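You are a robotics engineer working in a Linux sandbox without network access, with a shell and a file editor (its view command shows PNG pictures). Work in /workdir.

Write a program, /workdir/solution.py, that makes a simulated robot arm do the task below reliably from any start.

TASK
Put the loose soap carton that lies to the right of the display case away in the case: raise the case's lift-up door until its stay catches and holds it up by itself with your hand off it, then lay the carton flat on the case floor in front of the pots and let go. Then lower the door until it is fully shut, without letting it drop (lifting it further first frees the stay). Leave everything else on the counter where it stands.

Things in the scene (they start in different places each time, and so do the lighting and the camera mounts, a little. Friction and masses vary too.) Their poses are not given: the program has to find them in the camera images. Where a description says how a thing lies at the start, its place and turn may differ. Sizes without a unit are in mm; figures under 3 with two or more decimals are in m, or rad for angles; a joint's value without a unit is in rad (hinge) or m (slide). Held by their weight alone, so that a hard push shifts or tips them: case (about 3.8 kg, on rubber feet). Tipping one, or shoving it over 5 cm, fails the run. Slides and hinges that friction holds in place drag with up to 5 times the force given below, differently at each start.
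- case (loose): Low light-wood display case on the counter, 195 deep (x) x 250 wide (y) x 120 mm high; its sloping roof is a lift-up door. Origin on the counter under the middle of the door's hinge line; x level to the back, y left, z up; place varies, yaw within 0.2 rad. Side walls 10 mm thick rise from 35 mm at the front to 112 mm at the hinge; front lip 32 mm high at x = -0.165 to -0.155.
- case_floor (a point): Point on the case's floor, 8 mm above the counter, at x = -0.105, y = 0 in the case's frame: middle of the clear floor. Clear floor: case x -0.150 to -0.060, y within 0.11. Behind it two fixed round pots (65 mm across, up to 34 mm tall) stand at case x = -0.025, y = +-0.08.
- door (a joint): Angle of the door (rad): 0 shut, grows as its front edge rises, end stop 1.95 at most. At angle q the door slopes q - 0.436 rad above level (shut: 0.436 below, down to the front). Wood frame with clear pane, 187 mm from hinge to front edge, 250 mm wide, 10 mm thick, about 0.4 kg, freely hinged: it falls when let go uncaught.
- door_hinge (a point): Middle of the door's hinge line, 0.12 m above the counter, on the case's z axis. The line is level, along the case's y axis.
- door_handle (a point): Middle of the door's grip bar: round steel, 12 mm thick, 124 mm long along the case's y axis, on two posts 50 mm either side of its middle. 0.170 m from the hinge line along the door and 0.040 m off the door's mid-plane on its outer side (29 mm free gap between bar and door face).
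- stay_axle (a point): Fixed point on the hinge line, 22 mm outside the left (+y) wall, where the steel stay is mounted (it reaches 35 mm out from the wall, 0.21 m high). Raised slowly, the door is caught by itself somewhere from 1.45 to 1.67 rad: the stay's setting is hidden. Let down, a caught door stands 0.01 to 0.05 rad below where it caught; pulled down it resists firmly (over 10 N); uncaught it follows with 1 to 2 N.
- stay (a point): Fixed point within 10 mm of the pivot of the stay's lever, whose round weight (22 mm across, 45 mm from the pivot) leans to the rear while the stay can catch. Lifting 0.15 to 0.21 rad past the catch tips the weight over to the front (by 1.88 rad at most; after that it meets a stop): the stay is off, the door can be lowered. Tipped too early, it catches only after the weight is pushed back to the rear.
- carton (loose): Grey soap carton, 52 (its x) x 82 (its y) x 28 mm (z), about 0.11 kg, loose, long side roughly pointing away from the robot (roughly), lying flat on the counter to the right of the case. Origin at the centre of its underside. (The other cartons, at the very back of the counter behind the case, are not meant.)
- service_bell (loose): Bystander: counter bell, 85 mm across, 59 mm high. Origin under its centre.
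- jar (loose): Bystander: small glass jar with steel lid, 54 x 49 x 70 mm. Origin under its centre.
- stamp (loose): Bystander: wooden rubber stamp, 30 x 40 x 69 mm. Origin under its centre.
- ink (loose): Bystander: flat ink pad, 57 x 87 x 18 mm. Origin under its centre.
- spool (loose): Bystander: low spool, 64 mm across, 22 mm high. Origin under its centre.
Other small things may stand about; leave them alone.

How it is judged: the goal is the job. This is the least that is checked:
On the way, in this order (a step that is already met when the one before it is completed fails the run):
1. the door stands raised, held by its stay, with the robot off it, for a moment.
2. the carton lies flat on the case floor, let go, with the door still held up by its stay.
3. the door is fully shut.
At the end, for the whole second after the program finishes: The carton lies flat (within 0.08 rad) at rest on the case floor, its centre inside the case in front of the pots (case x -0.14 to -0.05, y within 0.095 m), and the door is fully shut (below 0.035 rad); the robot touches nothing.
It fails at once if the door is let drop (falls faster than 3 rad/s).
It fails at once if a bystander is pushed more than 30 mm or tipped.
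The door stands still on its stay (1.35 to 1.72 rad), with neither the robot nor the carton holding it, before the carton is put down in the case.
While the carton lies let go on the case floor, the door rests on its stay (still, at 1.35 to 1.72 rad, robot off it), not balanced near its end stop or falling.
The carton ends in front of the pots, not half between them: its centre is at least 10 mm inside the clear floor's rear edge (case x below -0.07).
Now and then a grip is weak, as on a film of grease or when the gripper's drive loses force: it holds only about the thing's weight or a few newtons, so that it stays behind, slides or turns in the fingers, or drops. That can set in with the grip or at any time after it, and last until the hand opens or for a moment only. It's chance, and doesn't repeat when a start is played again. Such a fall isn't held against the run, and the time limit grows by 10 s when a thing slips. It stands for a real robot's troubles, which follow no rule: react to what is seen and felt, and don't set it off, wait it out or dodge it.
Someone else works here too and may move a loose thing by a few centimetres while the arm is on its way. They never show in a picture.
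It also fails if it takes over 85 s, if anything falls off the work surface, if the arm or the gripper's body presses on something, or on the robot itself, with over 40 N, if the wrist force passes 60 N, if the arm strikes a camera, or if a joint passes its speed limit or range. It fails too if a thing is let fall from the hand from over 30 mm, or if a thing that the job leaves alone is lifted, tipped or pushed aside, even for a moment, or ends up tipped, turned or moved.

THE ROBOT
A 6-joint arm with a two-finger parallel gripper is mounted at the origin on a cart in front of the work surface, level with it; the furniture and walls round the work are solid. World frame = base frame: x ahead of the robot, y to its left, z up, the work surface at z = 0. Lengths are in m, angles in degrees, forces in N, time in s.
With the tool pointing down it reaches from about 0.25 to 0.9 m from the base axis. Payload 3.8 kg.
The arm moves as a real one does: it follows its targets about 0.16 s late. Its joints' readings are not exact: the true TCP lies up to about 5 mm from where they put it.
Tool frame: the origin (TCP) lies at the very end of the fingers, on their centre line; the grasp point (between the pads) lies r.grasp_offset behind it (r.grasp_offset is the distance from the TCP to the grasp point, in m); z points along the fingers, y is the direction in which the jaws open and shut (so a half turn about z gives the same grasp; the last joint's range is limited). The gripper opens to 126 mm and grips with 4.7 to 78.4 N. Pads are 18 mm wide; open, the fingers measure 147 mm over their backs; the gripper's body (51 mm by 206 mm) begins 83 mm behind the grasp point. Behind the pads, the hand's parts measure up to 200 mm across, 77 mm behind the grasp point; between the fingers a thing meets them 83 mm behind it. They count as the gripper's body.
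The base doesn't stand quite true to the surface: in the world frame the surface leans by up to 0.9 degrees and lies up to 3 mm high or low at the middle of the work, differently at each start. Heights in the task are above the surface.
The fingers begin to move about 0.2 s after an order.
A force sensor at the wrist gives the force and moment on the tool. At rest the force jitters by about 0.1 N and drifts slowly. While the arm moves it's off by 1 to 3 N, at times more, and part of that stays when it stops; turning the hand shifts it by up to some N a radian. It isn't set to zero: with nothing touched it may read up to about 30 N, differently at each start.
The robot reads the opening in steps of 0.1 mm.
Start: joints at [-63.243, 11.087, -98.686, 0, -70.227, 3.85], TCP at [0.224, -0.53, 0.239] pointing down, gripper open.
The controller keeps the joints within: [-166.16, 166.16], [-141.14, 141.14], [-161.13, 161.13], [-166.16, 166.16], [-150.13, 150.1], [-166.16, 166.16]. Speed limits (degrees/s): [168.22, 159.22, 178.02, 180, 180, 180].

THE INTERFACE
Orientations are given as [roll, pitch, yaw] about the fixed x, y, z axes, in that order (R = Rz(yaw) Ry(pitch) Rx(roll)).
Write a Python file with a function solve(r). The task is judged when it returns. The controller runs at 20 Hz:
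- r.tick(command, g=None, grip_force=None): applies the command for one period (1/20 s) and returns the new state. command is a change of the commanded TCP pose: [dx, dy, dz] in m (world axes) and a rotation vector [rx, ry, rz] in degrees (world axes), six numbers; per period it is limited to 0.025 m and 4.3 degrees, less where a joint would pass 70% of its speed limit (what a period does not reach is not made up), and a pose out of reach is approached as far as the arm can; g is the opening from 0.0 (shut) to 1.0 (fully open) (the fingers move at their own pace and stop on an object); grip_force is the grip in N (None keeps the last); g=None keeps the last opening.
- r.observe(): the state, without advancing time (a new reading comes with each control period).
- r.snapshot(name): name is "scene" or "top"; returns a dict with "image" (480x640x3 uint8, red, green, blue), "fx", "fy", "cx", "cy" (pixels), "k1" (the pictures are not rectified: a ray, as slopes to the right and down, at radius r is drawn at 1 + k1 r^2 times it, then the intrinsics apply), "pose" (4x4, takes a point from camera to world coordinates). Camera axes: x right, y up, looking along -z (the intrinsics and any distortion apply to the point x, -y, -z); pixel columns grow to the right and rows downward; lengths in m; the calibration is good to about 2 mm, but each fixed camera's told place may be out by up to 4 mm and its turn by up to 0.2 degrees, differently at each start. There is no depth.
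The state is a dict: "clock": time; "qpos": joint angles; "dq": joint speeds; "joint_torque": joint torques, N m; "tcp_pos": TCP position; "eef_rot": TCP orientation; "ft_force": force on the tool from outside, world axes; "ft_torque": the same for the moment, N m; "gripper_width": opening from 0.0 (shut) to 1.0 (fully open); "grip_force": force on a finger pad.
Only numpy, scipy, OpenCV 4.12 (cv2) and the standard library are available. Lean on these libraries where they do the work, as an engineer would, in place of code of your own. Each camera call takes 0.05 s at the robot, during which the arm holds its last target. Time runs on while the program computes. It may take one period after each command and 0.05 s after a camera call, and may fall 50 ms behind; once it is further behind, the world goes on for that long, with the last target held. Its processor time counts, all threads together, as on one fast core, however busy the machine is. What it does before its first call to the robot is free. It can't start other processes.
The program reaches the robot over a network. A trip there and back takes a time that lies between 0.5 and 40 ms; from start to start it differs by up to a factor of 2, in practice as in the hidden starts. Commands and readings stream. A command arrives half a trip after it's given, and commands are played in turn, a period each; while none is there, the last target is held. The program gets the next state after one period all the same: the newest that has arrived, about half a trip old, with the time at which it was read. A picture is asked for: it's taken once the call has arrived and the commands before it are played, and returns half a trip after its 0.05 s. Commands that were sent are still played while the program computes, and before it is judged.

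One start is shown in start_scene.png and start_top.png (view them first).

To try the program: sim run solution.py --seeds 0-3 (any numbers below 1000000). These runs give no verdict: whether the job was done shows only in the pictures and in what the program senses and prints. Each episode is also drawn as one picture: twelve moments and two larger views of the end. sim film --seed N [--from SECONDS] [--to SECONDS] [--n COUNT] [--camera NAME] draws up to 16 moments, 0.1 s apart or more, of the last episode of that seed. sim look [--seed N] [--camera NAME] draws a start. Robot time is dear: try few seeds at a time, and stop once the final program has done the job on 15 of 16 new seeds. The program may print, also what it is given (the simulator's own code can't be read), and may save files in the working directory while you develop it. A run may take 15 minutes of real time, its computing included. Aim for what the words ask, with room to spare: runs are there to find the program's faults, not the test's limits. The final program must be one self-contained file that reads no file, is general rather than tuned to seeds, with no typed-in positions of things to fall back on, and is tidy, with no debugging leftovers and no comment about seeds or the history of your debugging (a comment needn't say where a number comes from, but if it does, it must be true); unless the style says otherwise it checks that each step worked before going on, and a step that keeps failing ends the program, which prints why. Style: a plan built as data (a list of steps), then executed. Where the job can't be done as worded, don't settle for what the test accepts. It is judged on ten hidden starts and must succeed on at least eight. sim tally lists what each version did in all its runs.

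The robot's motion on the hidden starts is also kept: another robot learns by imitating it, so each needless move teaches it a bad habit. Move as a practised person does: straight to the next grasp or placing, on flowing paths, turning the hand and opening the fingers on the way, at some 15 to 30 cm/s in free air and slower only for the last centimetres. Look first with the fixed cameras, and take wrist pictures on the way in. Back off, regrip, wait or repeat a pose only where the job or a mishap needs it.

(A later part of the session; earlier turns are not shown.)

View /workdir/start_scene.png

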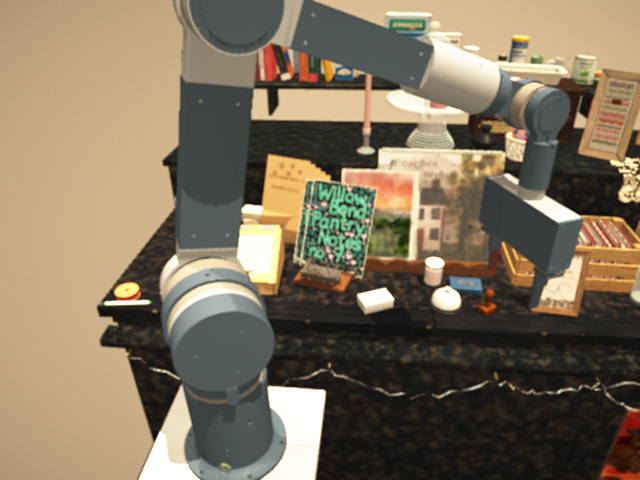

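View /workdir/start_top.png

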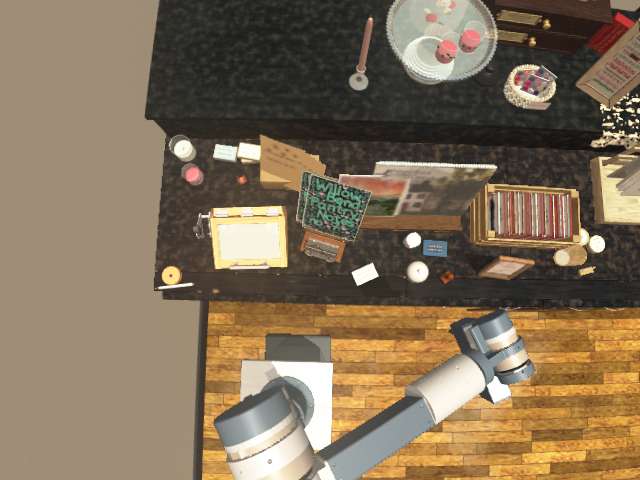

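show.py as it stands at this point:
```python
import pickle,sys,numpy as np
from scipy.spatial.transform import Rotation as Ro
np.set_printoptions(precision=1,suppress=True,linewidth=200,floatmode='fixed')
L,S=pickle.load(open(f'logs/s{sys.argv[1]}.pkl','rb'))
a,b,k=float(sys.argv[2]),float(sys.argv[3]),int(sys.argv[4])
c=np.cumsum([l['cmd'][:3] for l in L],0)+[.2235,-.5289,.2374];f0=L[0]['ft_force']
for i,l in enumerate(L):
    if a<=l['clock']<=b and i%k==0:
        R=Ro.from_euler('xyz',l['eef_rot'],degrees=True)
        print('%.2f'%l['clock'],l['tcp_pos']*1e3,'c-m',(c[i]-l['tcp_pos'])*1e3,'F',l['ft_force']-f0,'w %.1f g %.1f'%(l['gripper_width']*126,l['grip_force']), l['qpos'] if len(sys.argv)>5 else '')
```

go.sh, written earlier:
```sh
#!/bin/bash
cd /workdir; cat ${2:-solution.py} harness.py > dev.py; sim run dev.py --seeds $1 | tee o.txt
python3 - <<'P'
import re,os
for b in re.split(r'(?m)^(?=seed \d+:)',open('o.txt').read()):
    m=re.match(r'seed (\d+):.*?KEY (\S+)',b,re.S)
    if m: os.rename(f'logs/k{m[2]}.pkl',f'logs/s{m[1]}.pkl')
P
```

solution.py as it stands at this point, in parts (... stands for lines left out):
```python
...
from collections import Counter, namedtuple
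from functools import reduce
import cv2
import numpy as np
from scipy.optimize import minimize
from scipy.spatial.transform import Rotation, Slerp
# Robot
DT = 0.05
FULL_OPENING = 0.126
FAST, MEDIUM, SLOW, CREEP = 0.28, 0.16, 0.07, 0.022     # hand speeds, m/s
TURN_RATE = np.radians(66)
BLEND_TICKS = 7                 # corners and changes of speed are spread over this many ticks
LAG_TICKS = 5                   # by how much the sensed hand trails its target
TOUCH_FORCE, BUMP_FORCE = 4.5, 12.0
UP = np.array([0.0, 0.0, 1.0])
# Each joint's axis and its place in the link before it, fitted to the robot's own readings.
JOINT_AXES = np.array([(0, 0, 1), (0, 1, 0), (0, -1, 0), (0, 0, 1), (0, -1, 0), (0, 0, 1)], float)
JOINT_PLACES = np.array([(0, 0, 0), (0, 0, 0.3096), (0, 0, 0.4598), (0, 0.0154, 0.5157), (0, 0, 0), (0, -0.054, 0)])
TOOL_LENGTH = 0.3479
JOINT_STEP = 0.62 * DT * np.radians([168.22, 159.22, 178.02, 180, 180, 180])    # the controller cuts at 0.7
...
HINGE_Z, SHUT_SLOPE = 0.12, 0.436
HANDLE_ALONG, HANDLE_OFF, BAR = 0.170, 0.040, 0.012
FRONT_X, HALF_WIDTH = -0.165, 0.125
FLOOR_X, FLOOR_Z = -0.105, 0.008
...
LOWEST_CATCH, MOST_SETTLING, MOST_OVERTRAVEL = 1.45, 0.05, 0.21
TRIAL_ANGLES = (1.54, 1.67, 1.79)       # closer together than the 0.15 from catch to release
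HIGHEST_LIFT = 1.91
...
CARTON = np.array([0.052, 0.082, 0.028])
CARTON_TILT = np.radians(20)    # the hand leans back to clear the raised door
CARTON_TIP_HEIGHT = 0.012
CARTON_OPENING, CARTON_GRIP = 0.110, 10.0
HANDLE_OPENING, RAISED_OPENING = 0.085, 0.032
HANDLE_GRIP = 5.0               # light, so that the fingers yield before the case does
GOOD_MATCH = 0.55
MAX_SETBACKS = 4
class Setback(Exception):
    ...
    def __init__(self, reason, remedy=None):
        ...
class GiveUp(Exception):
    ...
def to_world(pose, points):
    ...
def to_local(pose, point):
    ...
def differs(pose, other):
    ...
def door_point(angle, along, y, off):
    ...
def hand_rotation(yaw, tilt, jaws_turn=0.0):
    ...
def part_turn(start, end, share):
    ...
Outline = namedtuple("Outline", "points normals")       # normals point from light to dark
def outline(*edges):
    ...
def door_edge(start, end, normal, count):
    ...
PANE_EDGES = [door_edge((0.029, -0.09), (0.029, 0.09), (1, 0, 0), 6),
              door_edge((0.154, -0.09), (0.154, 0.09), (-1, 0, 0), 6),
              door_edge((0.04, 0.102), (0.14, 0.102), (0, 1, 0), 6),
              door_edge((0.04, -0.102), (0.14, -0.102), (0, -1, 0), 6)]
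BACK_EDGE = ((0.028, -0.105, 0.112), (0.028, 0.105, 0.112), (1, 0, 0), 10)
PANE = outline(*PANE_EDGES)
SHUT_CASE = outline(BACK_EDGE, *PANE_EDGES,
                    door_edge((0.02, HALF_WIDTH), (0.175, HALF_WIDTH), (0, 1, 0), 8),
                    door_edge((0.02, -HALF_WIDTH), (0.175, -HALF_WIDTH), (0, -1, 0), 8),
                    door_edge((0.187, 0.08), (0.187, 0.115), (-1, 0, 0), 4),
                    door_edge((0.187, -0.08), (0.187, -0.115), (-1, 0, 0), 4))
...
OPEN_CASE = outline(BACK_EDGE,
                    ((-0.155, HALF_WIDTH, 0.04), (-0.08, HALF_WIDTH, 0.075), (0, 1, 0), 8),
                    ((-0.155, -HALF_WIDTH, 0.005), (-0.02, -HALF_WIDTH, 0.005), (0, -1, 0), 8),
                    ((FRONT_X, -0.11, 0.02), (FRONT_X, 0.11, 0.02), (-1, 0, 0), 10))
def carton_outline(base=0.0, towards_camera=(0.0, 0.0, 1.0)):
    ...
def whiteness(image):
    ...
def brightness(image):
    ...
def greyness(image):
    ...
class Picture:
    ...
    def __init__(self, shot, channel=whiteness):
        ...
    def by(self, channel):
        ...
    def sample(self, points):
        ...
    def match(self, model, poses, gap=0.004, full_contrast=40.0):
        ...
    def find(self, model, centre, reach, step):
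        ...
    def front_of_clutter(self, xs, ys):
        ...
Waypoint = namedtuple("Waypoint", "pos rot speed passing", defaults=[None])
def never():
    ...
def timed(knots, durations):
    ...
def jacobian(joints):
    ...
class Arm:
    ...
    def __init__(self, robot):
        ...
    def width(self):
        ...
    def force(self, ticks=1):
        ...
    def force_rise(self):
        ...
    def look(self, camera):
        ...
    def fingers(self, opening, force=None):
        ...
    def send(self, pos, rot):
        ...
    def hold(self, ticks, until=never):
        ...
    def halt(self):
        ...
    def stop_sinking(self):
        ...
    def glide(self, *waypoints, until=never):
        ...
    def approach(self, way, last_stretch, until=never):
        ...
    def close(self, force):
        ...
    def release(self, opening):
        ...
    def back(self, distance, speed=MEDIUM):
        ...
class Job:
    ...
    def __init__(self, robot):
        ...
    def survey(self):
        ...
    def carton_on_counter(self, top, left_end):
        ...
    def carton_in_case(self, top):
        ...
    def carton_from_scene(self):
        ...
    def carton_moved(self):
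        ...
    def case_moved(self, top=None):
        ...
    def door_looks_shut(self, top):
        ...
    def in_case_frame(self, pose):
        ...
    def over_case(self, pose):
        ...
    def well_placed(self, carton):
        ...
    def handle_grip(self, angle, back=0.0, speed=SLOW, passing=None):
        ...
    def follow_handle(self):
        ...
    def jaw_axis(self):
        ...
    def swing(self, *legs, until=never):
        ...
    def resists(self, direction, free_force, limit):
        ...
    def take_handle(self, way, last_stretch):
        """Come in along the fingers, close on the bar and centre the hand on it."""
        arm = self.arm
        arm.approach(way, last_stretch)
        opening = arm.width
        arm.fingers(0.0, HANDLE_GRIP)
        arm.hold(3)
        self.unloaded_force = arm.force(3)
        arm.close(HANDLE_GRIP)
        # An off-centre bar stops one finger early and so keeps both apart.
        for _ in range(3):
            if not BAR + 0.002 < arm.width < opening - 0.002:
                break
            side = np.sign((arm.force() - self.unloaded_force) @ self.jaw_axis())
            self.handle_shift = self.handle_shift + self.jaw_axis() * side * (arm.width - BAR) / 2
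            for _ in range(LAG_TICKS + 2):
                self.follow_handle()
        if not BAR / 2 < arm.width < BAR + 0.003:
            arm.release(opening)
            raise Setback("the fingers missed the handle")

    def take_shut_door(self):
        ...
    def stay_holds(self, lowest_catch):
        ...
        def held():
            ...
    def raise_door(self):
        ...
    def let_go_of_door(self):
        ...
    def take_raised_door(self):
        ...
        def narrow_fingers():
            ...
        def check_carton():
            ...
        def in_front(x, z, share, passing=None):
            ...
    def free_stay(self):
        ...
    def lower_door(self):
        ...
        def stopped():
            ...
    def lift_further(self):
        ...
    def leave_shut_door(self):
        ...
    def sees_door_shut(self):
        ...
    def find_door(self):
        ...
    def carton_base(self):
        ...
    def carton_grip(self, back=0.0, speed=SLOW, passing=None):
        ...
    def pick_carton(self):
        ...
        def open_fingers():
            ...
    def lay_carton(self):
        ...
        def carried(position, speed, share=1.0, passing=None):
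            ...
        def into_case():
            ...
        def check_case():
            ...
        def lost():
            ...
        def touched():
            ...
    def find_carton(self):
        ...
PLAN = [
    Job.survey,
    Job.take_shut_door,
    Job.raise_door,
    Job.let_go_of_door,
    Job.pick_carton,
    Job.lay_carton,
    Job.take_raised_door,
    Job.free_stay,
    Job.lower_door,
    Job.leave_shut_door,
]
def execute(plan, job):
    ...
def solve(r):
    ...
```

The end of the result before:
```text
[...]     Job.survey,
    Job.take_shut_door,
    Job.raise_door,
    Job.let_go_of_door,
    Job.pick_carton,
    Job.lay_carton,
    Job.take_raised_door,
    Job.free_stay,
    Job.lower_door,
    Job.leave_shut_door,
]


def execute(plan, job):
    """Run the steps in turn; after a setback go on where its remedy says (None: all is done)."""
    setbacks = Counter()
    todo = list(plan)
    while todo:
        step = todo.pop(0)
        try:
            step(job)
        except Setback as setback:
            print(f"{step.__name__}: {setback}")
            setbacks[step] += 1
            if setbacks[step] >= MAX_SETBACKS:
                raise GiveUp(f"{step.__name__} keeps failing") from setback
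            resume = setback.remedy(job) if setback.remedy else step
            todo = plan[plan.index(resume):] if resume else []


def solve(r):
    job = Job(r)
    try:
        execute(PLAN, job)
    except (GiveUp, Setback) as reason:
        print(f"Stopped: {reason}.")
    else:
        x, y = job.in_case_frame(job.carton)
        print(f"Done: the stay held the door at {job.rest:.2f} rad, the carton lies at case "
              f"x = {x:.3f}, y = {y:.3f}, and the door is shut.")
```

```bash
cd /workdir; sim run solution.py --seeds 100-105
```

```text
seed 100: ran (30.08 s, 0.07 s of it while the program computed)
  peaks (forces smoothed over 0.04 s; joint_speed as a share of its limit): {'wrist_N': 13.99, 'joint_speed': 0.6}
  printed:
    Done: the stay held the door at 1.51 rad, the carton lies at case x = -0.106, y = -0.011, and the door is shut.
seed 101: ran (29.27 s, 0.07 s of it while the program computed)
  peaks (forces smoothed over 0.04 s; joint_speed as a share of its limit): {'wrist_N': 18.87, 'joint_speed': 0.51}
  printed:
    Done: the stay held the door at 1.60 rad, the carton lies at case x = -0.106, y = -0.002, and the door is shut.
seed 102: ran (30.58 s, 0.06 s of it while the program computed)
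  peaks (forces smoothed over 0.04 s; joint_speed as a share of its limit): {'wrist_N': 18.55, 'joint_speed': 0.59}; upsets: ['case was moved 26 mm at 3.0 s']
  printed:
    Done: the stay held the door at 1.60 rad, the carton lies at case x = -0.110, y = -0.001, and the door is shut.
seed 103: ran (26.49 s, 0.07 s of it while the program computed)
  peaks (forces smoothed over 0.04 s; joint_speed as a share of its limit): {'wrist_N': 19.7, 'joint_speed': 0.61}; upsets: ['case was moved 18 mm at 2.9 s']
  printed:
    Done: the stay held the door at 1.45 rad, the carton lies at case x = -0.112, y = 0.006, and the door is shut.
seed 104: ran (30.32 s, 0.07 s of it while the program computed)
  peaks (forces smoothed over 0.04 s; joint_speed as a share of its limit): {'wrist_N': 18.87, 'joint_speed': 0.6}
  printed:
    Done: the stay held the door at 1.58 rad, the carton lies at case x = -0.108, y = -0.005, and the door is shut.
seed 105: ran (30.95 s, 0.05 s of it while the program computed)
  peaks (forces smoothed over 0.04 s; joint_speed as a share of its limit): {'wrist_N': 19.33, 'joint_speed': 0.42}; upsets: ['case was moved 29 mm at 3.3 s']
  printed:
    Done: the stay held the door at 1.55 rad, the carton lies at case x = -0.102, y = 0.004, and the door is shut.
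seed 100 drawn, picture: /workdir/pics/film_36_100.png
seed 101 drawn, picture: /workdir/pics/film_36_101.png
seed 102 drawn, picture: /workdir/pics/film_36_102.png
seed 103 drawn, picture: /workdir/pics/film_36_103.png
seed 104 drawn, picture: /workdir/pics/film_36_104.png
seed 105 drawn, picture: /workdir/pics/film_36_105.png
6 run
```

View /workdir/pics/film_36_103.png

```bash
cd /workdir; sim film --seed 103 --from 14.5 --to 20 --n 12 --camera top
```

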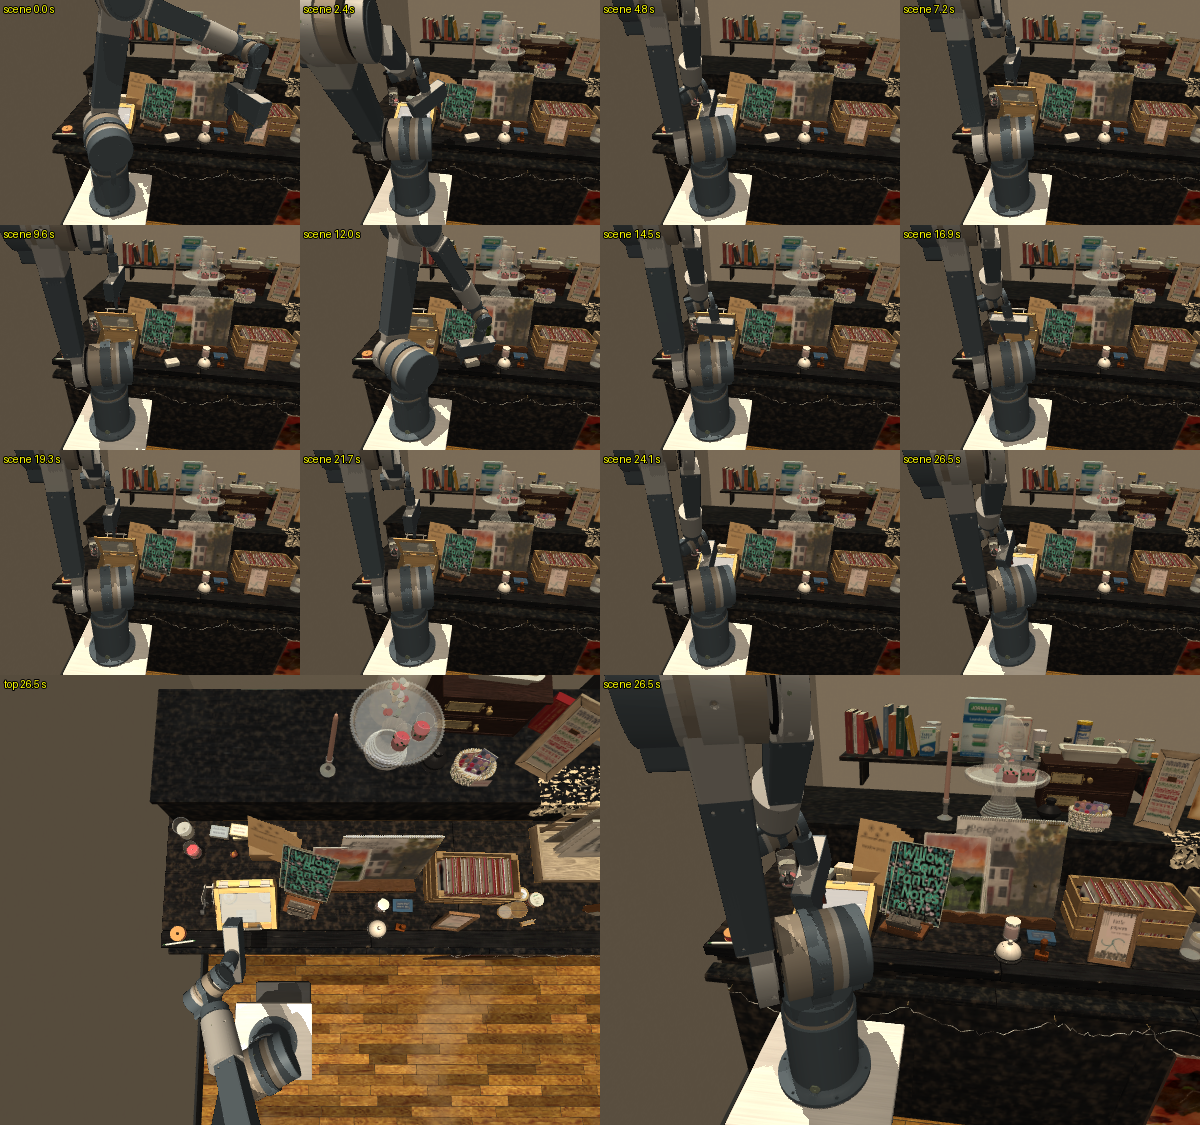

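```text
picture: /workdir/pics/part_2_103.png
```

```bash
cd /workdir; sim run solution.py --seeds 106-110 | grep -v printed; sim run solution.py --seeds 111-115 | grep -v printed
```

```text
seed 106: ran (29.58 s, 0.06 s of it while the program computed)
  peaks (forces smoothed over 0.04 s; joint_speed as a share of its limit): {'wrist_N': 19.85, 'joint_speed': 0.42}
    Done: the stay held the door at 1.56 rad, the carton lies at case x = -0.107, y = -0.004, and the door is shut.
seed 107: ran (33.47 s, 0.09 s of it while the program computed)
  peaks (forces smoothed over 0.04 s; joint_speed as a share of its limit): {'wrist_N': 19.72, 'joint_speed': 0.63}
    take_shut_door: the fingers missed the handle
    Done: the stay held the door at 1.56 rad, the carton lies at case x = -0.107, y = -0.008, and the door is shut.
seed 108: ran (27.56 s, 0.07 s of it while the program computed)
  peaks (forces smoothed over 0.04 s; joint_speed as a share of its limit): {'wrist_N': 17.46, 'joint_speed': 0.59}; upsets: ['case was moved 27 mm at 3.0 s']
    Done: the stay held the door at 1.46 rad, the carton lies at case x = -0.107, y = -0.005, and the door is shut.
seed 109: ran (27.75 s, 0.07 s of it while the program computed)
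  peaks (forces smoothed over 0.04 s; joint_speed as a share of its limit): {'wrist_N': 19.7, 'joint_speed': 0.59}
    Done: the stay held the door at 1.46 rad, the carton lies at case x = -0.108, y = -0.009, and the door is shut.
seed 110: ran (30.15 s, 0.05 s of it while the program computed)
  peaks (forces smoothed over 0.04 s; joint_speed as a share of its limit): {'wrist_N': 18.61, 'joint_speed': 0.59}
    Done: the stay held the door at 1.59 rad, the carton lies at case x = -0.107, y = -0.005, and the door is shut.
seed 106 drawn, picture: /workdir/pics/film_41_106.png
seed 107 drawn, picture: /workdir/pics/film_41_107.png
seed 108 drawn, picture: /workdir/pics/film_41_108.png
seed 109 drawn, picture: /workdir/pics/film_41_109.png
seed 110 drawn, picture: /workdir/pics/film_41_110.png
5 run
seed 111: ran (26.48 s, 0.07 s of it while the program computed)
  peaks (forces smoothed over 0.04 s; joint_speed as a share of its limit): {'wrist_N': 18.94, 'joint_speed': 0.57}
    Done: the stay held the door at 1.48 rad, the carton lies at case x = -0.107, y = -0.005, and the door is shut.
seed 112: ran (26.8 s, 0.08 s of it while the program computed)
  peaks (forces smoothed over 0.04 s; joint_speed as a share of its limit): {'wrist_N': 19.78, 'joint_speed': 0.43}
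    Done: the stay held the door at 1.48 rad, the carton lies at case x = -0.108, y = 0.002, and the door is shut.
seed 113: ran (30.22 s, 0.06 s of it while the program computed)
  peaks (forces smoothed over 0.04 s; joint_speed as a share of its limit): {'wrist_N': 17.71, 'joint_speed': 0.42}
    Done: the stay held the door at 1.61 rad, the carton lies at case x = -0.105, y = -0.000, and the door is shut.
seed 114: ran (30.44 s, 0.06 s of it while the program computed)
  peaks (forces smoothed over 0.04 s; joint_speed as a share of its limit): {'wrist_N': 19.44, 'joint_speed': 0.58}
    Done: the stay held the door at 1.59 rad, the carton lies at case x = -0.112, y = -0.006, and the door is shut.
seed 115: ran (32.16 s, 0.07 s of it while the program computed)
  peaks (forces smoothed over 0.04 s; joint_speed as a share of its limit): {'wrist_N': 20.6, 'joint_speed': 0.49}
    Done: the stay held the door at 1.56 rad, the carton lies at case x = -0.106, y = -0.007, and the door is shut.
seed 111 drawn, picture: /workdir/pics/film_46_111.png
seed 112 drawn, picture: /workdir/pics/film_46_112.png
seed 113 drawn, picture: /workdir/pics/film_46_113.png
seed 114 drawn, picture: /workdir/pics/film_46_114.png
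seed 115 drawn, picture: /workdir/pics/film_46_115.png
5 run
```

```bash
cd /workdir; ./go.sh 107 | head -16; python3 show.py 107 3.8 6.2 1; python3 - <<'E'
import cv2,glob,numpy as np
T=[]
for s in range(100,116):
    f=sorted(glob.glob(f'/workdir/pics/film_*_{s}.png'))[0]
    im=cv2.imread(f)[840:970,150:450];im=cv2.resize(im,None,fx=1.6,fy=1.6,interpolation=cv2.INTER_CUBIC);cv2.putText(im,str(s),(2,15),0,.5,(0,255,0));T.append(im)
cv2.imwrite('/workdir/pics/o.png',np.vstack([np.hstack(T[i:i+4]) for i in range(0,16,4)]))
E
```

View /workdir/pics/o.png

```text
seed 107: ran (33.33 s)
  peaks (forces smoothed over 0.04 s; joint_speed as a share of its limit): {'wrist_N': 19.49, 'joint_speed': 0.63}
  printed:
    [0.00] survey
    [0.00] case [ 0.6414  0.1499 -0.1904] carton [ 0.4178 -0.1795  0.0116] lane 0.4468113604054365
    [0.00] take_shut_door
    [3.29] case seen (array([-0.0002,  0.0002,  0.0027]), array([0.7749, 0.7751], dtype=float32))
    [3.88] case seen (array([0., 0., 0.]), array([0.8339, 0.8339], dtype=float32))
    [4.85] centre 0.014152029169308813 [-12.2938   5.1808   4.243 ]
    [5.20] centre 0.014152029169308813 [-12.3084   4.803    4.9671]
    [5.55] centre 0.014801204819277108 [-12.39     4.1697   4.2204]
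    [6.20] take_shut_door: the fingers missed the handle
    [6.20] take_shut_door
    [6.95] case seen (array([-0.0002,  0.0002,  0.0035]), array([0.7987, 0.792 ], dtype=float32))
    [7.53] case seen (array([0., 0., 0.]), array([0.8329, 0.8329], dtype=float32))
    [8.50] raise_door
3.83 [473.7 181.1  84.2] c-m [  5.0   0.2 -11.4] F [-2.0  2.6 -0.1] w 85.0 g 0.0 
3.88 [475.4 180.9  81.0] c-m [  4.2   0.3 -10.3] F [-1.5  3.4  0.7] w 85.0 g 0.0 
4.00 [478.4 180.1  73.9] c-m [ 1.8  0.9 -4.7] F [-1.5  2.7 -0.7] w 85.0 g 0.0 
4.05 [478.9 179.7  72.1] c-m [ 1.7  1.2 -3.7] F [-1.2  2.0 -0.3] w 85.0 g 0.0 
4.10 [479.4 179.7  71.1] c-m [ 1.3  1.2 -3.0] F [-1.3  2.6  0.4] w 85.0 g 0.0 
4.15 [480.0 179.9  70.5] c-m [ 0.8  1.0 -2.5] F [-1.2  3.1 -0.4] w 85.0 g 0.0 
4.20 [480.4 180.0  70.0] c-m [ 0.4  1.0 -1.9] F [-1.3  2.7 -0.5] w 85.0 g 0.0 
4.25 [480.6 180.0  69.5] c-m [ 0.1  0.9 -1.5] F [-0.8  2.9  0.2] w 85.0 g 0.0 
4.30 [480.8 180.0  69.3] c-m [ 0.0  0.9 -1.3] F [-1.2  2.5 -0.1] w 85.0 g 0.0 
4.35 [480.8 180.0  69.2] c-m [-0.1  0.9 -1.2] F [-1.3  2.3  0.1] w 85.0 g 0.0 
4.40 [480.9 180.1  69.2] c-m [-0.1  0.8 -1.2] F [-1.4  2.3  0.2] w 83.4 g 0.0 
4.45 [480.9 180.1  69.2] c-m [-0.1  0.8 -1.2] F [-1.2  2.6  0.1] w 76.0 g 0.0 
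4.50 [481.0 180.2  69.3] c-m [-0.2  0.7 -1.3] F [-1.2  2.6 -0.3] w 66.0 g 0.0 
4.55 [481.3 180.4  69.5] c-m [-0.5  0.6 -1.5] F [-0.9  2.2 -0.6] w 55.2 g 0.0 
4.60 [481.5 180.5  69.7] c-m [-0.7  0.4 -1.6] F [-0.9  2.5 -0.1] w 44.1 g 0.0 
4.65 [481.5 180.6  69.7] c-m [-0.8  0.4 -1.7] F [-0.8  2.4 -0.1] w 33.0 g 0.0 
4.70 [481.5 180.6  69.7] c-m [-0.8  0.4 -1.7] F [-1.2  2.6 -0.6] w 21.7 g 0.0 
4.75 [481.2 180.4  69.5] c-m [-0.5  0.5 -1.5] F [-13.5   8.2  -2.0] w 14.0 g 5.2 
4.80 [481.3 180.5  69.5] c-m [-0.5  0.5 -1.4] F [-12.5   7.4   1.3] w 14.2 g 5.1 
4.85 [481.3 180.5  69.4] c-m [-0.5  0.5 -1.4] F [-13.4   7.9   4.1] w 14.2 g 5.0 
4.90 [481.3 180.5  69.3] c-m [-1.5  0.6 -1.8] F [-13.6   7.8   5.0] w 14.2 g 5.0 
4.95 [481.3 180.5  69.3] c-m [-1.5  0.6 -1.7] F [-13.5   7.8   4.9] w 14.2 g 5.0 
5.00 [481.3 180.5  69.3] c-m [-1.5  0.7 -1.7] F [-13.5   7.7   5.0] w 14.2 g 5.0 
5.05 [481.3 180.5  69.3] c-m [-1.5  0.6 -1.7] F [-13.6   7.6   5.1] w 14.2 g 5.0 
5.10 [481.3 180.5  69.3] c-m [-1.5  0.7 -1.7] F [-13.5   7.7   5.2] w 14.2 g 5.0 
5.15 [481.3 180.5  69.3] c-m [-1.5  0.7 -1.7] F [-13.8   7.8   5.0] w 14.2 g 5.0 
5.20 [481.3 180.5  69.3] c-m [-1.5  0.7 -1.7] F [-13.4   7.5   4.8] w 14.2 g 5.0 
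5.25 [481.3 180.5  69.3] c-m [-2.4  0.8 -2.2] F [-13.7   7.6   5.0] w 14.2 g 5.0 
5.30 [481.3 180.5  69.3] c-m [-2.4  0.8 -2.2] F [-13.6   7.7   5.3] w 14.2 g 5.0 
5.35 [481.3 180.5  69.3] c-m [-2.4  0.8 -2.2] F [-13.7   7.4   5.2] w 14.2 g 5.0 
5.40 [481.5 180.4  69.4] c-m [-2.6  0.9 -2.3] F [-12.6   7.1   4.1] w 14.5 g 5.0 
5.45 [481.5 180.4  69.5] c-m [-2.7  0.9 -2.3] F [-13.1   7.2   4.1] w 14.7 g 5.0 
5.50 [481.6 180.4  69.5] c-m [-2.7  0.9 -2.3] F [-13.2   6.9   3.9] w 14.8 g 5.0 
5.55 [481.6 180.4  69.5] c-m [-2.7  0.9 -2.4] F [-13.5   6.9   4.1] w 14.8 g 5.0 
5.60 [481.6 180.4  69.5] c-m [-4.0  1.1 -2.9] F [-13.0   6.8   3.7] w 14.8 g 5.0 
5.65 [481.6 180.4  69.5] c-m [-4.0  1.1 -2.9] F [-13.7   6.7   3.7] w 14.8 g 5.0 
5.70 [481.7 180.5  69.5] c-m [-4.1  1.1 -3.0] F [-13.4   4.4   4.0] w 15.1 g 5.0 
5.75 [481.8 180.4  69.6] c-m [-4.2  1.1 -3.0] F [-13.7   4.3   3.6] w 15.2 g 5.0 
5.80 [481.9 180.4  69.7] c-m [-4.3  1.1 -3.1] F [-13.3   3.8   3.2] w 15.5 g 5.0 
5.85 [481.9 180.4  69.7] c-m [-4.3  1.1 -3.1] F [-13.4   4.2   3.1] w 15.5 g 5.0 
5.90 [481.9 180.4  69.7] c-m [-4.3  1.1 -3.1] F [-13.4   4.0   2.9] w 15.5 g 5.0 
5.95 [481.9 180.4  69.7] c-m [-4.4  1.1 -3.1] F [-13.0   4.0   3.1] w 15.6 g 5.0 
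6.00 [482.0 180.4  69.7] c-m [-4.4  1.1 -3.1] F [-13.5   3.8   3.0] w 15.6 g 5.0 
6.05 [482.0 180.4  69.7] c-m [-4.4  1.1 -3.1] F [-13.3   4.2   3.0] w 15.6 g 5.0 
6.10 [482.0 180.4  69.7] c-m [-4.4  1.1 -3.1] F [-13.3   4.2   3.2] w 15.6 g 5.0 
6.15 [482.3 180.5  69.9] c-m [-4.7  1.0 -3.3] F [-0.2  2.4 -1.0] w 17.1 g 0.0 
6.20 [482.6 181.0  70.0] c-m [-5.0  0.6 -3.5] F [-1.1  2.1 -1.0] w 24.7 g 0.0
```

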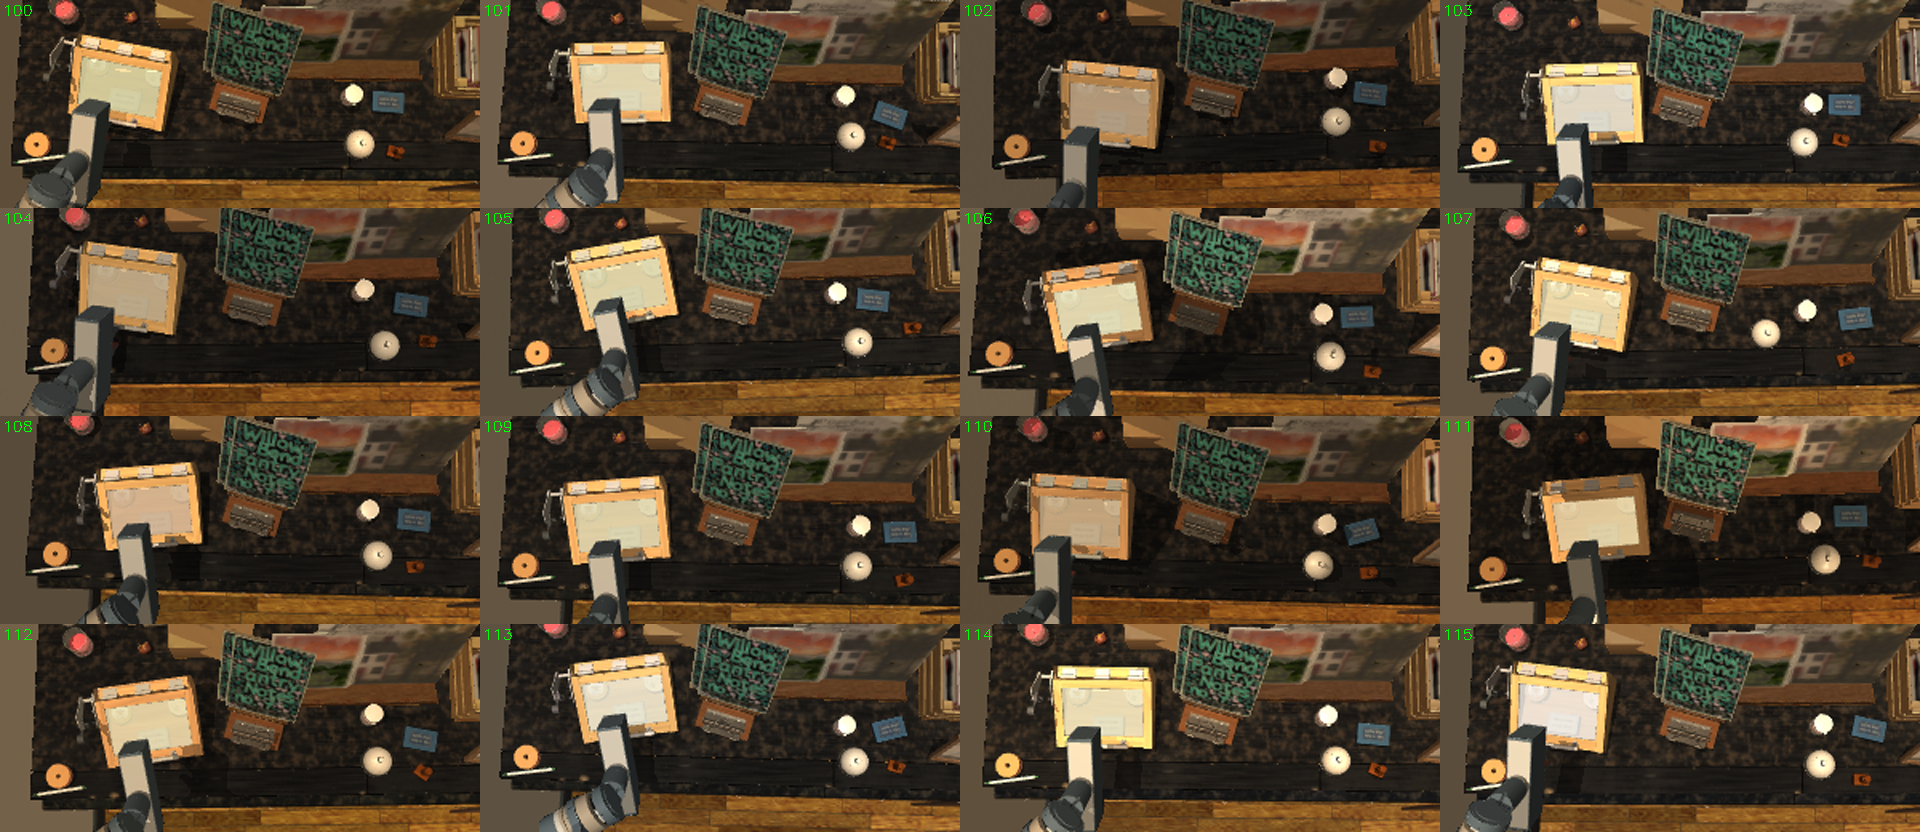

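```bash
cd /workdir; python3 - <<'E'
s=open('work.py').read()
i=s.index("        # An off-centre bar stops");j=s.index("            arm.release(opening)")
s=s[:i]+'''        # An off-centre bar stops one finger early and so keeps both apart.
        off_centre = (arm.width - BAR) / 2
        if off_centre > 0.001 and arm.width < opening - 0.002:
            side = np.sign((arm.force() - self.unloaded_force) @ self.jaw_axis())
            self.handle_shift = self.handle_shift + self.jaw_axis() * side * off_centre
            if off_centre > DEAD_BAND:
                for _ in range(LAG_TICKS + 2):
                    self.follow_handle()
        if not BAR / 2 < arm.width < BAR + 3 * DEAD_BAND:
'''+s[j:]
s=s.replace("TOUCH_FORCE, BUMP_FORCE =","DEAD_BAND = 0.004               # a smaller change of target may not move an arm at rest\nTOUCH_FORCE, BUMP_FORCE =")
open('work.py','w').write(s)
open('solution.py','w').write(''.join(l for l in s.splitlines(True) if '#DBG' not in l))
E
for s in 107,200,201,202 203-206; do sim run solution.py --seeds $s | grep -v -e printed -e drawn; done
```

```text
seed 107: ran (29.58 s, 0.05 s of it while the program computed)
  peaks (forces smoothed over 0.04 s; joint_speed as a share of its limit): {'wrist_N': 19.69, 'joint_speed': 0.63}
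    Done: the stay held the door at 1.57 rad, the carton lies at case x = -0.107, y = -0.008, and the door is shut.
seed 200: ran (30.06 s, 0.07 s of it while the program computed)
  peaks (forces smoothed over 0.04 s; joint_speed as a share of its limit): {'wrist_N': 19.89, 'joint_speed': 0.49}
    Done: the stay held the door at 1.59 rad, the carton lies at case x = -0.107, y = -0.006, and the door is shut.
seed 201: ran (29.91 s)
  peaks (forces smoothed over 0.04 s; joint_speed as a share of its limit): {'wrist_N': 18.41, 'joint_speed': 0.47}
    Done: the stay held the door at 1.55 rad, the carton lies at case x = -0.104, y = -0.001, and the door is shut.
seed 202: ran (33.42 s, 0.06 s of it while the program computed)
  peaks (forces smoothed over 0.04 s; joint_speed as a share of its limit): {'wrist_N': 20.9, 'joint_speed': 0.44}
    lay_carton: the carton slipped out of the fingers
    Done: the stay held the door at 1.59 rad, the carton lies at case x = -0.109, y = -0.003, and the door is shut.
4 run
seed 203: ran (33.12 s, 0.06 s of it while the program computed)
  peaks (forces smoothed over 0.04 s; joint_speed as a share of its limit): {'wrist_N': 19.99, 'joint_speed': 0.57}; upsets: ['case was moved 23 mm at 4.0 s']
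    lay_carton: the carton slipped out of the fingers
    Done: the stay held the door at 1.48 rad, the carton lies at case x = -0.109, y = -0.001, and the door is shut.
seed 204: ran (27.47 s, 0.06 s of it while the program computed)
  peaks (forces smoothed over 0.04 s; joint_speed as a share of its limit): {'wrist_N': 21.35, 'joint_speed': 0.61}
    Done: the stay held the door at 1.46 rad, the carton lies at case x = -0.107, y = -0.005, and the door is shut.
seed 205: ran (28.27 s, 0.07 s of it while the program computed)
  peaks (forces smoothed over 0.04 s; joint_speed as a share of its limit): {'wrist_N': 20.52, 'joint_speed': 0.42}; upsets: ['case was moved 21 mm at 3.3 s']
    Done: the stay held the door at 1.44 rad, the carton lies at case x = -0.108, y = -0.002, and the door is shut.
seed 206: ran (28.04 s, 0.07 s of it while the program computed)
  peaks (forces smoothed over 0.04 s; joint_speed as a share of its limit): {'wrist_N': 17.19, 'joint_speed': 0.46}; upsets: ['case was moved 22 mm at 3.8 s']
    Done: the stay held the door at 1.49 rad, the carton lies at case x = -0.110, y = -0.005, and the door is shut.
4 run
```

```bash
cd /workdir; sim film --seed 202 --from 14.5 --to 18.5 --n 12 --camera scene; sim film --seed 203 --from 13 --to 17.5 --n 12 --camera scene
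```

```text
picture: /workdir/pics/part_3_202.png
picture: /workdir/pics/part_4_203.png
```

View /workdir/pics/part_3_202.png

View /workdir/pics/part_4_203.png

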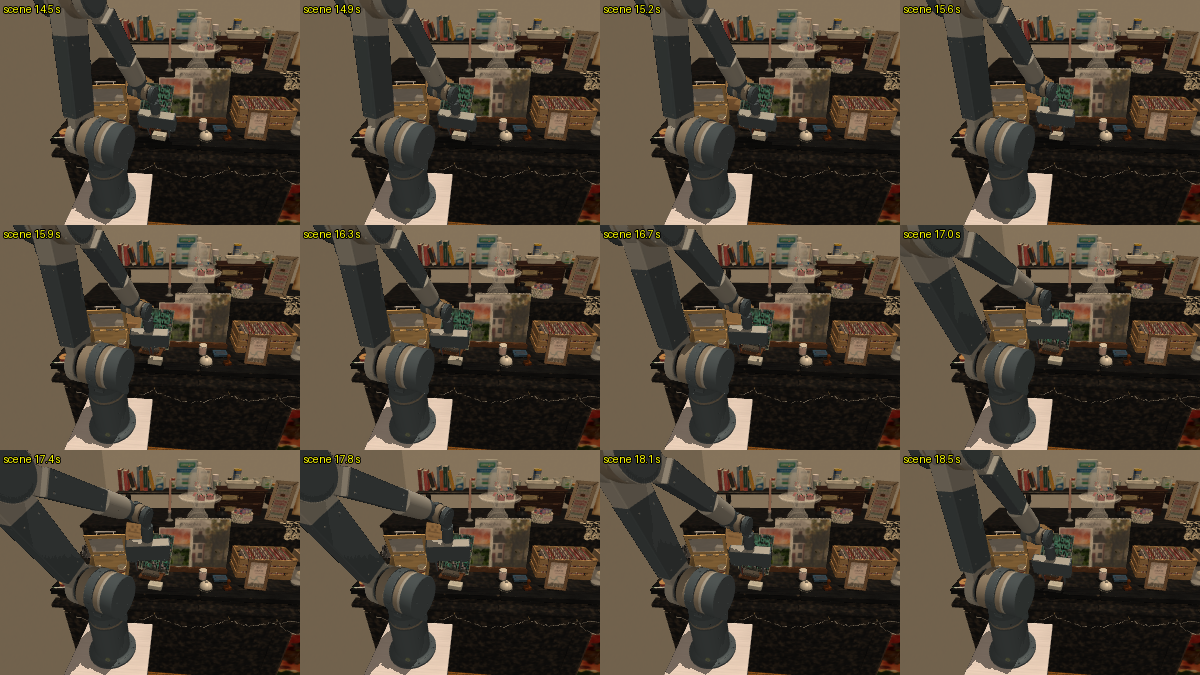

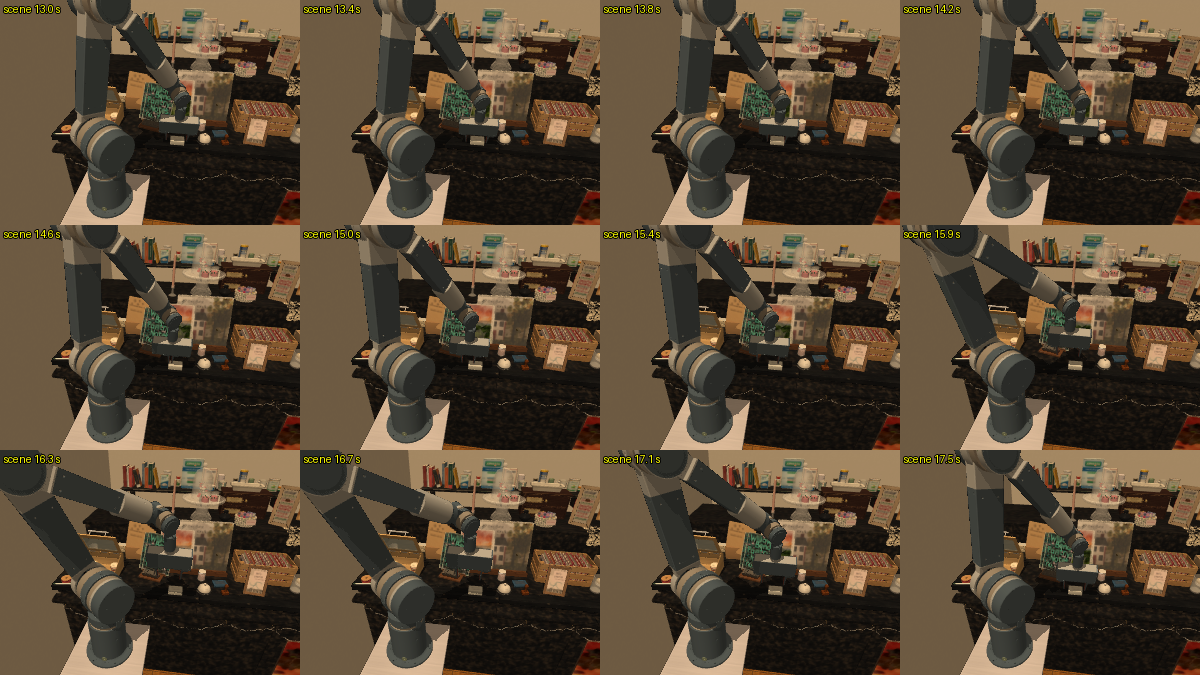

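```bash
cd /workdir; for s in 202,207,208,209,210 211-215; do sim run solution.py --seeds $s | grep -v -e printed -e drawn; done; sim tally | tail -8; python3 - <<'E'
import cv2,glob,numpy as np
T=[]
for s in range(200,216):
    f=sorted(glob.glob(f'/workdir/pics/film_*_{s}.png'))[0]
    im=cv2.imread(f)[840:970,150:450];im=cv2.resize(im,None,fx=1.6,fy=1.6,interpolation=cv2.INTER_CUBIC);cv2.putText(im,str(s),(2,15),0,.5,(0,255,0));T.append(im)
cv2.imwrite('/workdir/pics/o.png',np.vstack([np.hstack(T[i:i+4]) for i in range(0,16,4)]))
E
grep -n -i -e dbg -e seed -e 'open(' solution.py; sed -n 338,418p solution.py
```

View /workdir/pics/o.png

```text
seed 202: ran (28.85 s, 0.05 s of it while the program computed)
  peaks (forces smoothed over 0.04 s; joint_speed as a share of its limit): {'wrist_N': 20.02, 'joint_speed': 0.44}
    Done: the stay held the door at 1.59 rad, the carton lies at case x = -0.108, y = -0.003, and the door is shut.
seed 207: ran (31.47 s, 0.09 s of it while the program computed)
  peaks (forces smoothed over 0.04 s; joint_speed as a share of its limit): {'wrist_N': 19.66, 'joint_speed': 0.6}; upsets: ['case was moved 16 mm at 3.1 s']
    Done: the stay held the door at 1.53 rad, the carton lies at case x = -0.109, y = -0.006, and the door is shut.
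seed 208: ran (30.32 s, 0.06 s of it while the program computed)
  peaks (forces smoothed over 0.04 s; joint_speed as a share of its limit): {'wrist_N': 20.31, 'joint_speed': 0.51}
    Done: the stay held the door at 1.55 rad, the carton lies at case x = -0.107, y = -0.002, and the door is shut.
seed 209: ran (30.37 s, 0.06 s of it while the program computed)
  peaks (forces smoothed over 0.04 s; joint_speed as a share of its limit): {'wrist_N': 19.6, 'joint_speed': 0.49}
    Done: the stay held the door at 1.58 rad, the carton lies at case x = -0.106, y = -0.010, and the door is shut.
seed 210: ran (27.15 s, 0.06 s of it while the program computed)
  peaks (forces smoothed over 0.04 s; joint_speed as a share of its limit): {'wrist_N': 17.96, 'joint_speed': 0.46}; upsets: ['case was moved 23 mm at 3.3 s']
    Done: the stay held the door at 1.49 rad, the carton lies at case x = -0.108, y = -0.009, and the door is shut.
5 run
seed 211: ran (27.96 s, 0.05 s of it while the program computed)
  peaks (forces smoothed over 0.04 s; joint_speed as a share of its limit): {'wrist_N': 20.66, 'joint_speed': 0.44}; upsets: ['case was moved 22 mm at 3.6 s']
    Done: the stay held the door at 1.48 rad, the carton lies at case x = -0.108, y = -0.005, and the door is shut.
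seed 212: ran (27.31 s, 0.06 s of it while the program computed)
  peaks (forces smoothed over 0.04 s; joint_speed as a share of its limit): {'wrist_N': 19.71, 'joint_speed': 0.46}
    Done: the stay held the door at 1.47 rad, the carton lies at case x = -0.107, y = -0.004, and the door is shut.
seed 213: ran (27.57 s, 0.07 s of it while the program computed)
  peaks (forces smoothed over 0.04 s; joint_speed as a share of its limit): {'wrist_N': 20.44, 'joint_speed': 0.47}
    Done: the stay held the door at 1.51 rad, the carton lies at case x = -0.108, y = -0.002, and the door is shut.
seed 214: ran (27.52 s, 0.09 s of it while the program computed)
  peaks (forces smoothed over 0.04 s; joint_speed as a share of its limit): {'wrist_N': 18.6, 'joint_speed': 0.45}; upsets: ['case was moved 24 mm at 3.3 s']
    Done: the stay held the door at 1.45 rad, the carton lies at case x = -0.106, y = -0.003, and the door is shut.
seed 215: ran (30.32 s, 0.06 s of it while the program computed)
  peaks (forces smoothed over 0.04 s; joint_speed as a share of its limit): {'wrist_N': 17.83, 'joint_speed': 0.55}; upsets: ['case was moved 25 mm at 3.1 s']
    Done: the stay held the door at 1.62 rad, the carton lies at case x = -0.108, y = -0.004, and the door is shut.
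5 run
version 5, dev.py: 3 runs, on seeds 0-2; peak wrist force 66 N, highest fall 0 mm, largest shift of a thing to be left alone 0 mm
version 6, dev.py: 4 runs, on seeds 0,2-4; peak wrist force 22 N, highest fall 0 mm, largest shift of a thing to be left alone 0 mm
version 7, dev.py: 1 runs, on seeds 6; peak wrist force 19 N, highest fall 28 mm, largest shift of a thing to be left alone 0 mm
version 8, dev.py: 1 runs, on seeds 7; peak wrist force 15 N, highest fall 12 mm, largest shift of a thing to be left alone 0 mm
version 9, dev.py: 1 runs, on seeds 8; peak wrist force 20 N, highest fall 27 mm, largest shift of a thing to be left alone 0 mm
version 10, solution.py: 16 runs, on seeds 100-115; peak wrist force 21 N, highest fall 0 mm, largest shift of a thing to be left alone 0 mm
version 11, dev.py: 1 runs, on seeds 107; peak wrist force 20 N, highest fall 0 mm, largest shift of a thing to be left alone 0 mm
version 12, solution.py as it stands: 18 runs, on seeds 107,200-215; peak wrist force 21 N, highest fall 0 mm, largest shift of a thing to be left alone 0 mm
        self.hold(30, lambda: self.state["grip_force"] > 0.5 * force or self.width < 0.002)
        self.hold(2)

    def release(self, opening):
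        """Open the fingers and wait until they are off the thing."""
        clear = min(self.width + 0.006, opening - 0.002)
        self.fingers(opening)
        if not self.hold(40, lambda: self.width > clear):
            raise GiveUp("the fingers do not open")

    def back(self, distance, speed=MEDIUM):
        """A waypoint straight behind the fingers."""
        return Waypoint(self.pos - self.rot.apply(UP) * distance, self.rot, speed)


# ---------------------------------------------------------------- the job

class Job:
    """The steps of the plan, their remedies, and what they have found out."""

    def __init__(self, robot):
        self.arm = Arm(robot)
        self.case = None
        self.carton = None
        self.scene_bias = None              # from the scene camera's carton pose to the top camera's
        self.lane_x = None                  # the clear strip of counter along which to carry
        self.door = 0.0                     # the door's angle
        self.rest = None                    # the angle at which the door stands on its stay
        self.extra_lift = 0.0               # added when the stay has not come off
        self.unloaded_force = None          # the sensor's reading just before the handle was gripped
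        self.handle_shift = np.zeros(3)     # from where the handle is seen to where it is felt

    # Looking

    def survey(self):
        top = self.arm.look("top")
        self.case = top.find(SHUT_CASE, (0.65, 0, 0), (0.2, 0.45, 0.2), (0.012, 0.012, 0.1))
        if self.case is None:
            raise Setback("the case is not in sight")
        self.carton = self.carton_on_counter(top, left_end=-HALF_WIDTH)
        if self.carton is None:
            raise Setback("the carton is not in sight")
        x, y, _ = self.case
        xs = np.arange(min(self.carton[0], x + FRONT_X) - 0.02, x - 0.08, 0.003)
        ys = np.arange(min(self.carton[1] + 0.06, y - 0.2), y - 0.17, 0.003)
        self.lane_x = top.by(brightness).front_of_clutter(xs, ys) - 0.068
        seen = self.carton_from_scene()
        if seen is not None:
            self.scene_bias = self.carton - seen

    def carton_on_counter(self, top, left_end):
        """Search in front of the hinge line, from `left_end` (relative to the case) to the right."""
        x, y, _ = self.case
        half = (0.7 + left_end) / 2
        return top.find(carton_outline(), (x - 0.17, y + left_end - half, 0), (0.15, half, 1.5),
                        (0.008, 0.008, 0.25))

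    def carton_in_case(self, top):
        centre = (*to_world(self.case, (FLOOR_X + 0.004, 0, 0))[:2], self.case[2])
        seen = top.by(greyness).find(carton_outline(FLOOR_Z), centre, (0.028, 0.063, 0.6), (0.007, 0.007, 0.2))
        # The case's own front corners can pass for a carton lying across the lip.
        return seen if seen is not None and self.in_case_frame(seen)[0] > -0.135 else None

    def carton_from_scene(self):
        scene = self.arm.look("scene")
        view = to_local(self.carton, scene.eye)
        model = carton_outline(0.0, view / np.linalg.norm(view))
        return scene.find(model, self.carton, (0.063, 0.063, 0.6), (0.007, 0.007, 0.2))

    def carton_moved(self):
        """Look again with the scene camera, which sees under the approaching hand."""
        seen = self.carton_from_scene()
        if seen is None:
            raise Setback("the carton is no longer where it was", Job.find_carton)
        if not differs(seen + self.scene_bias, self.carton):
            return False
        self.carton = seen + self.scene_bias
        return True

    def case_moved(self, top=None):
        top = top or self.arm.look("top")
```

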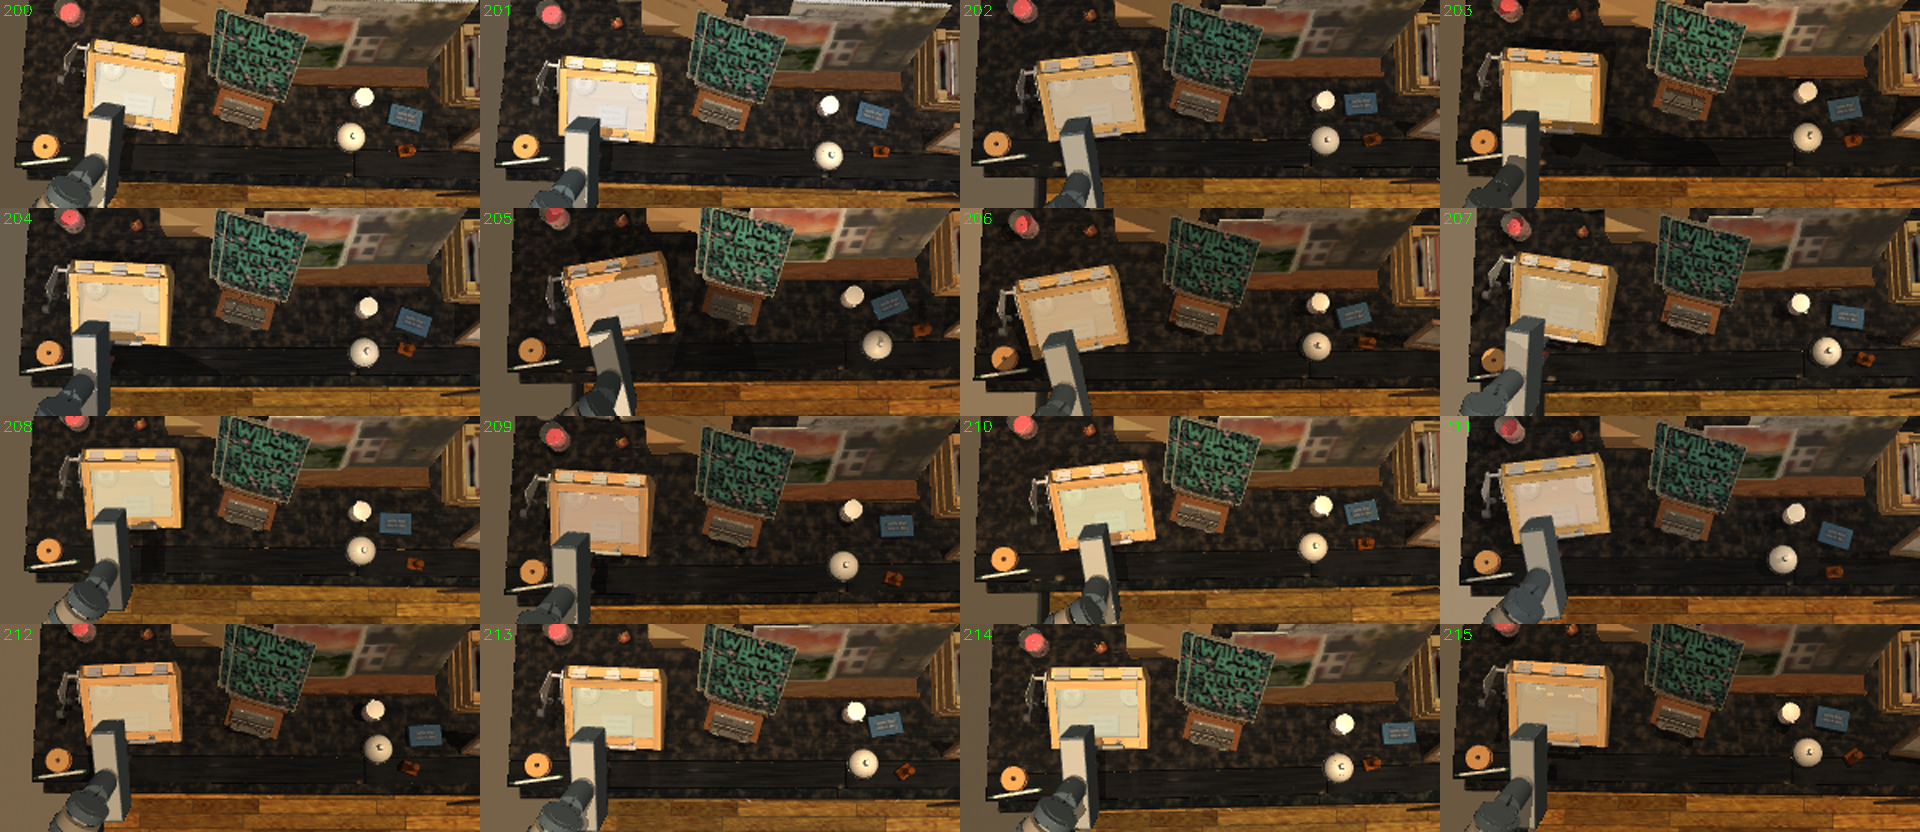

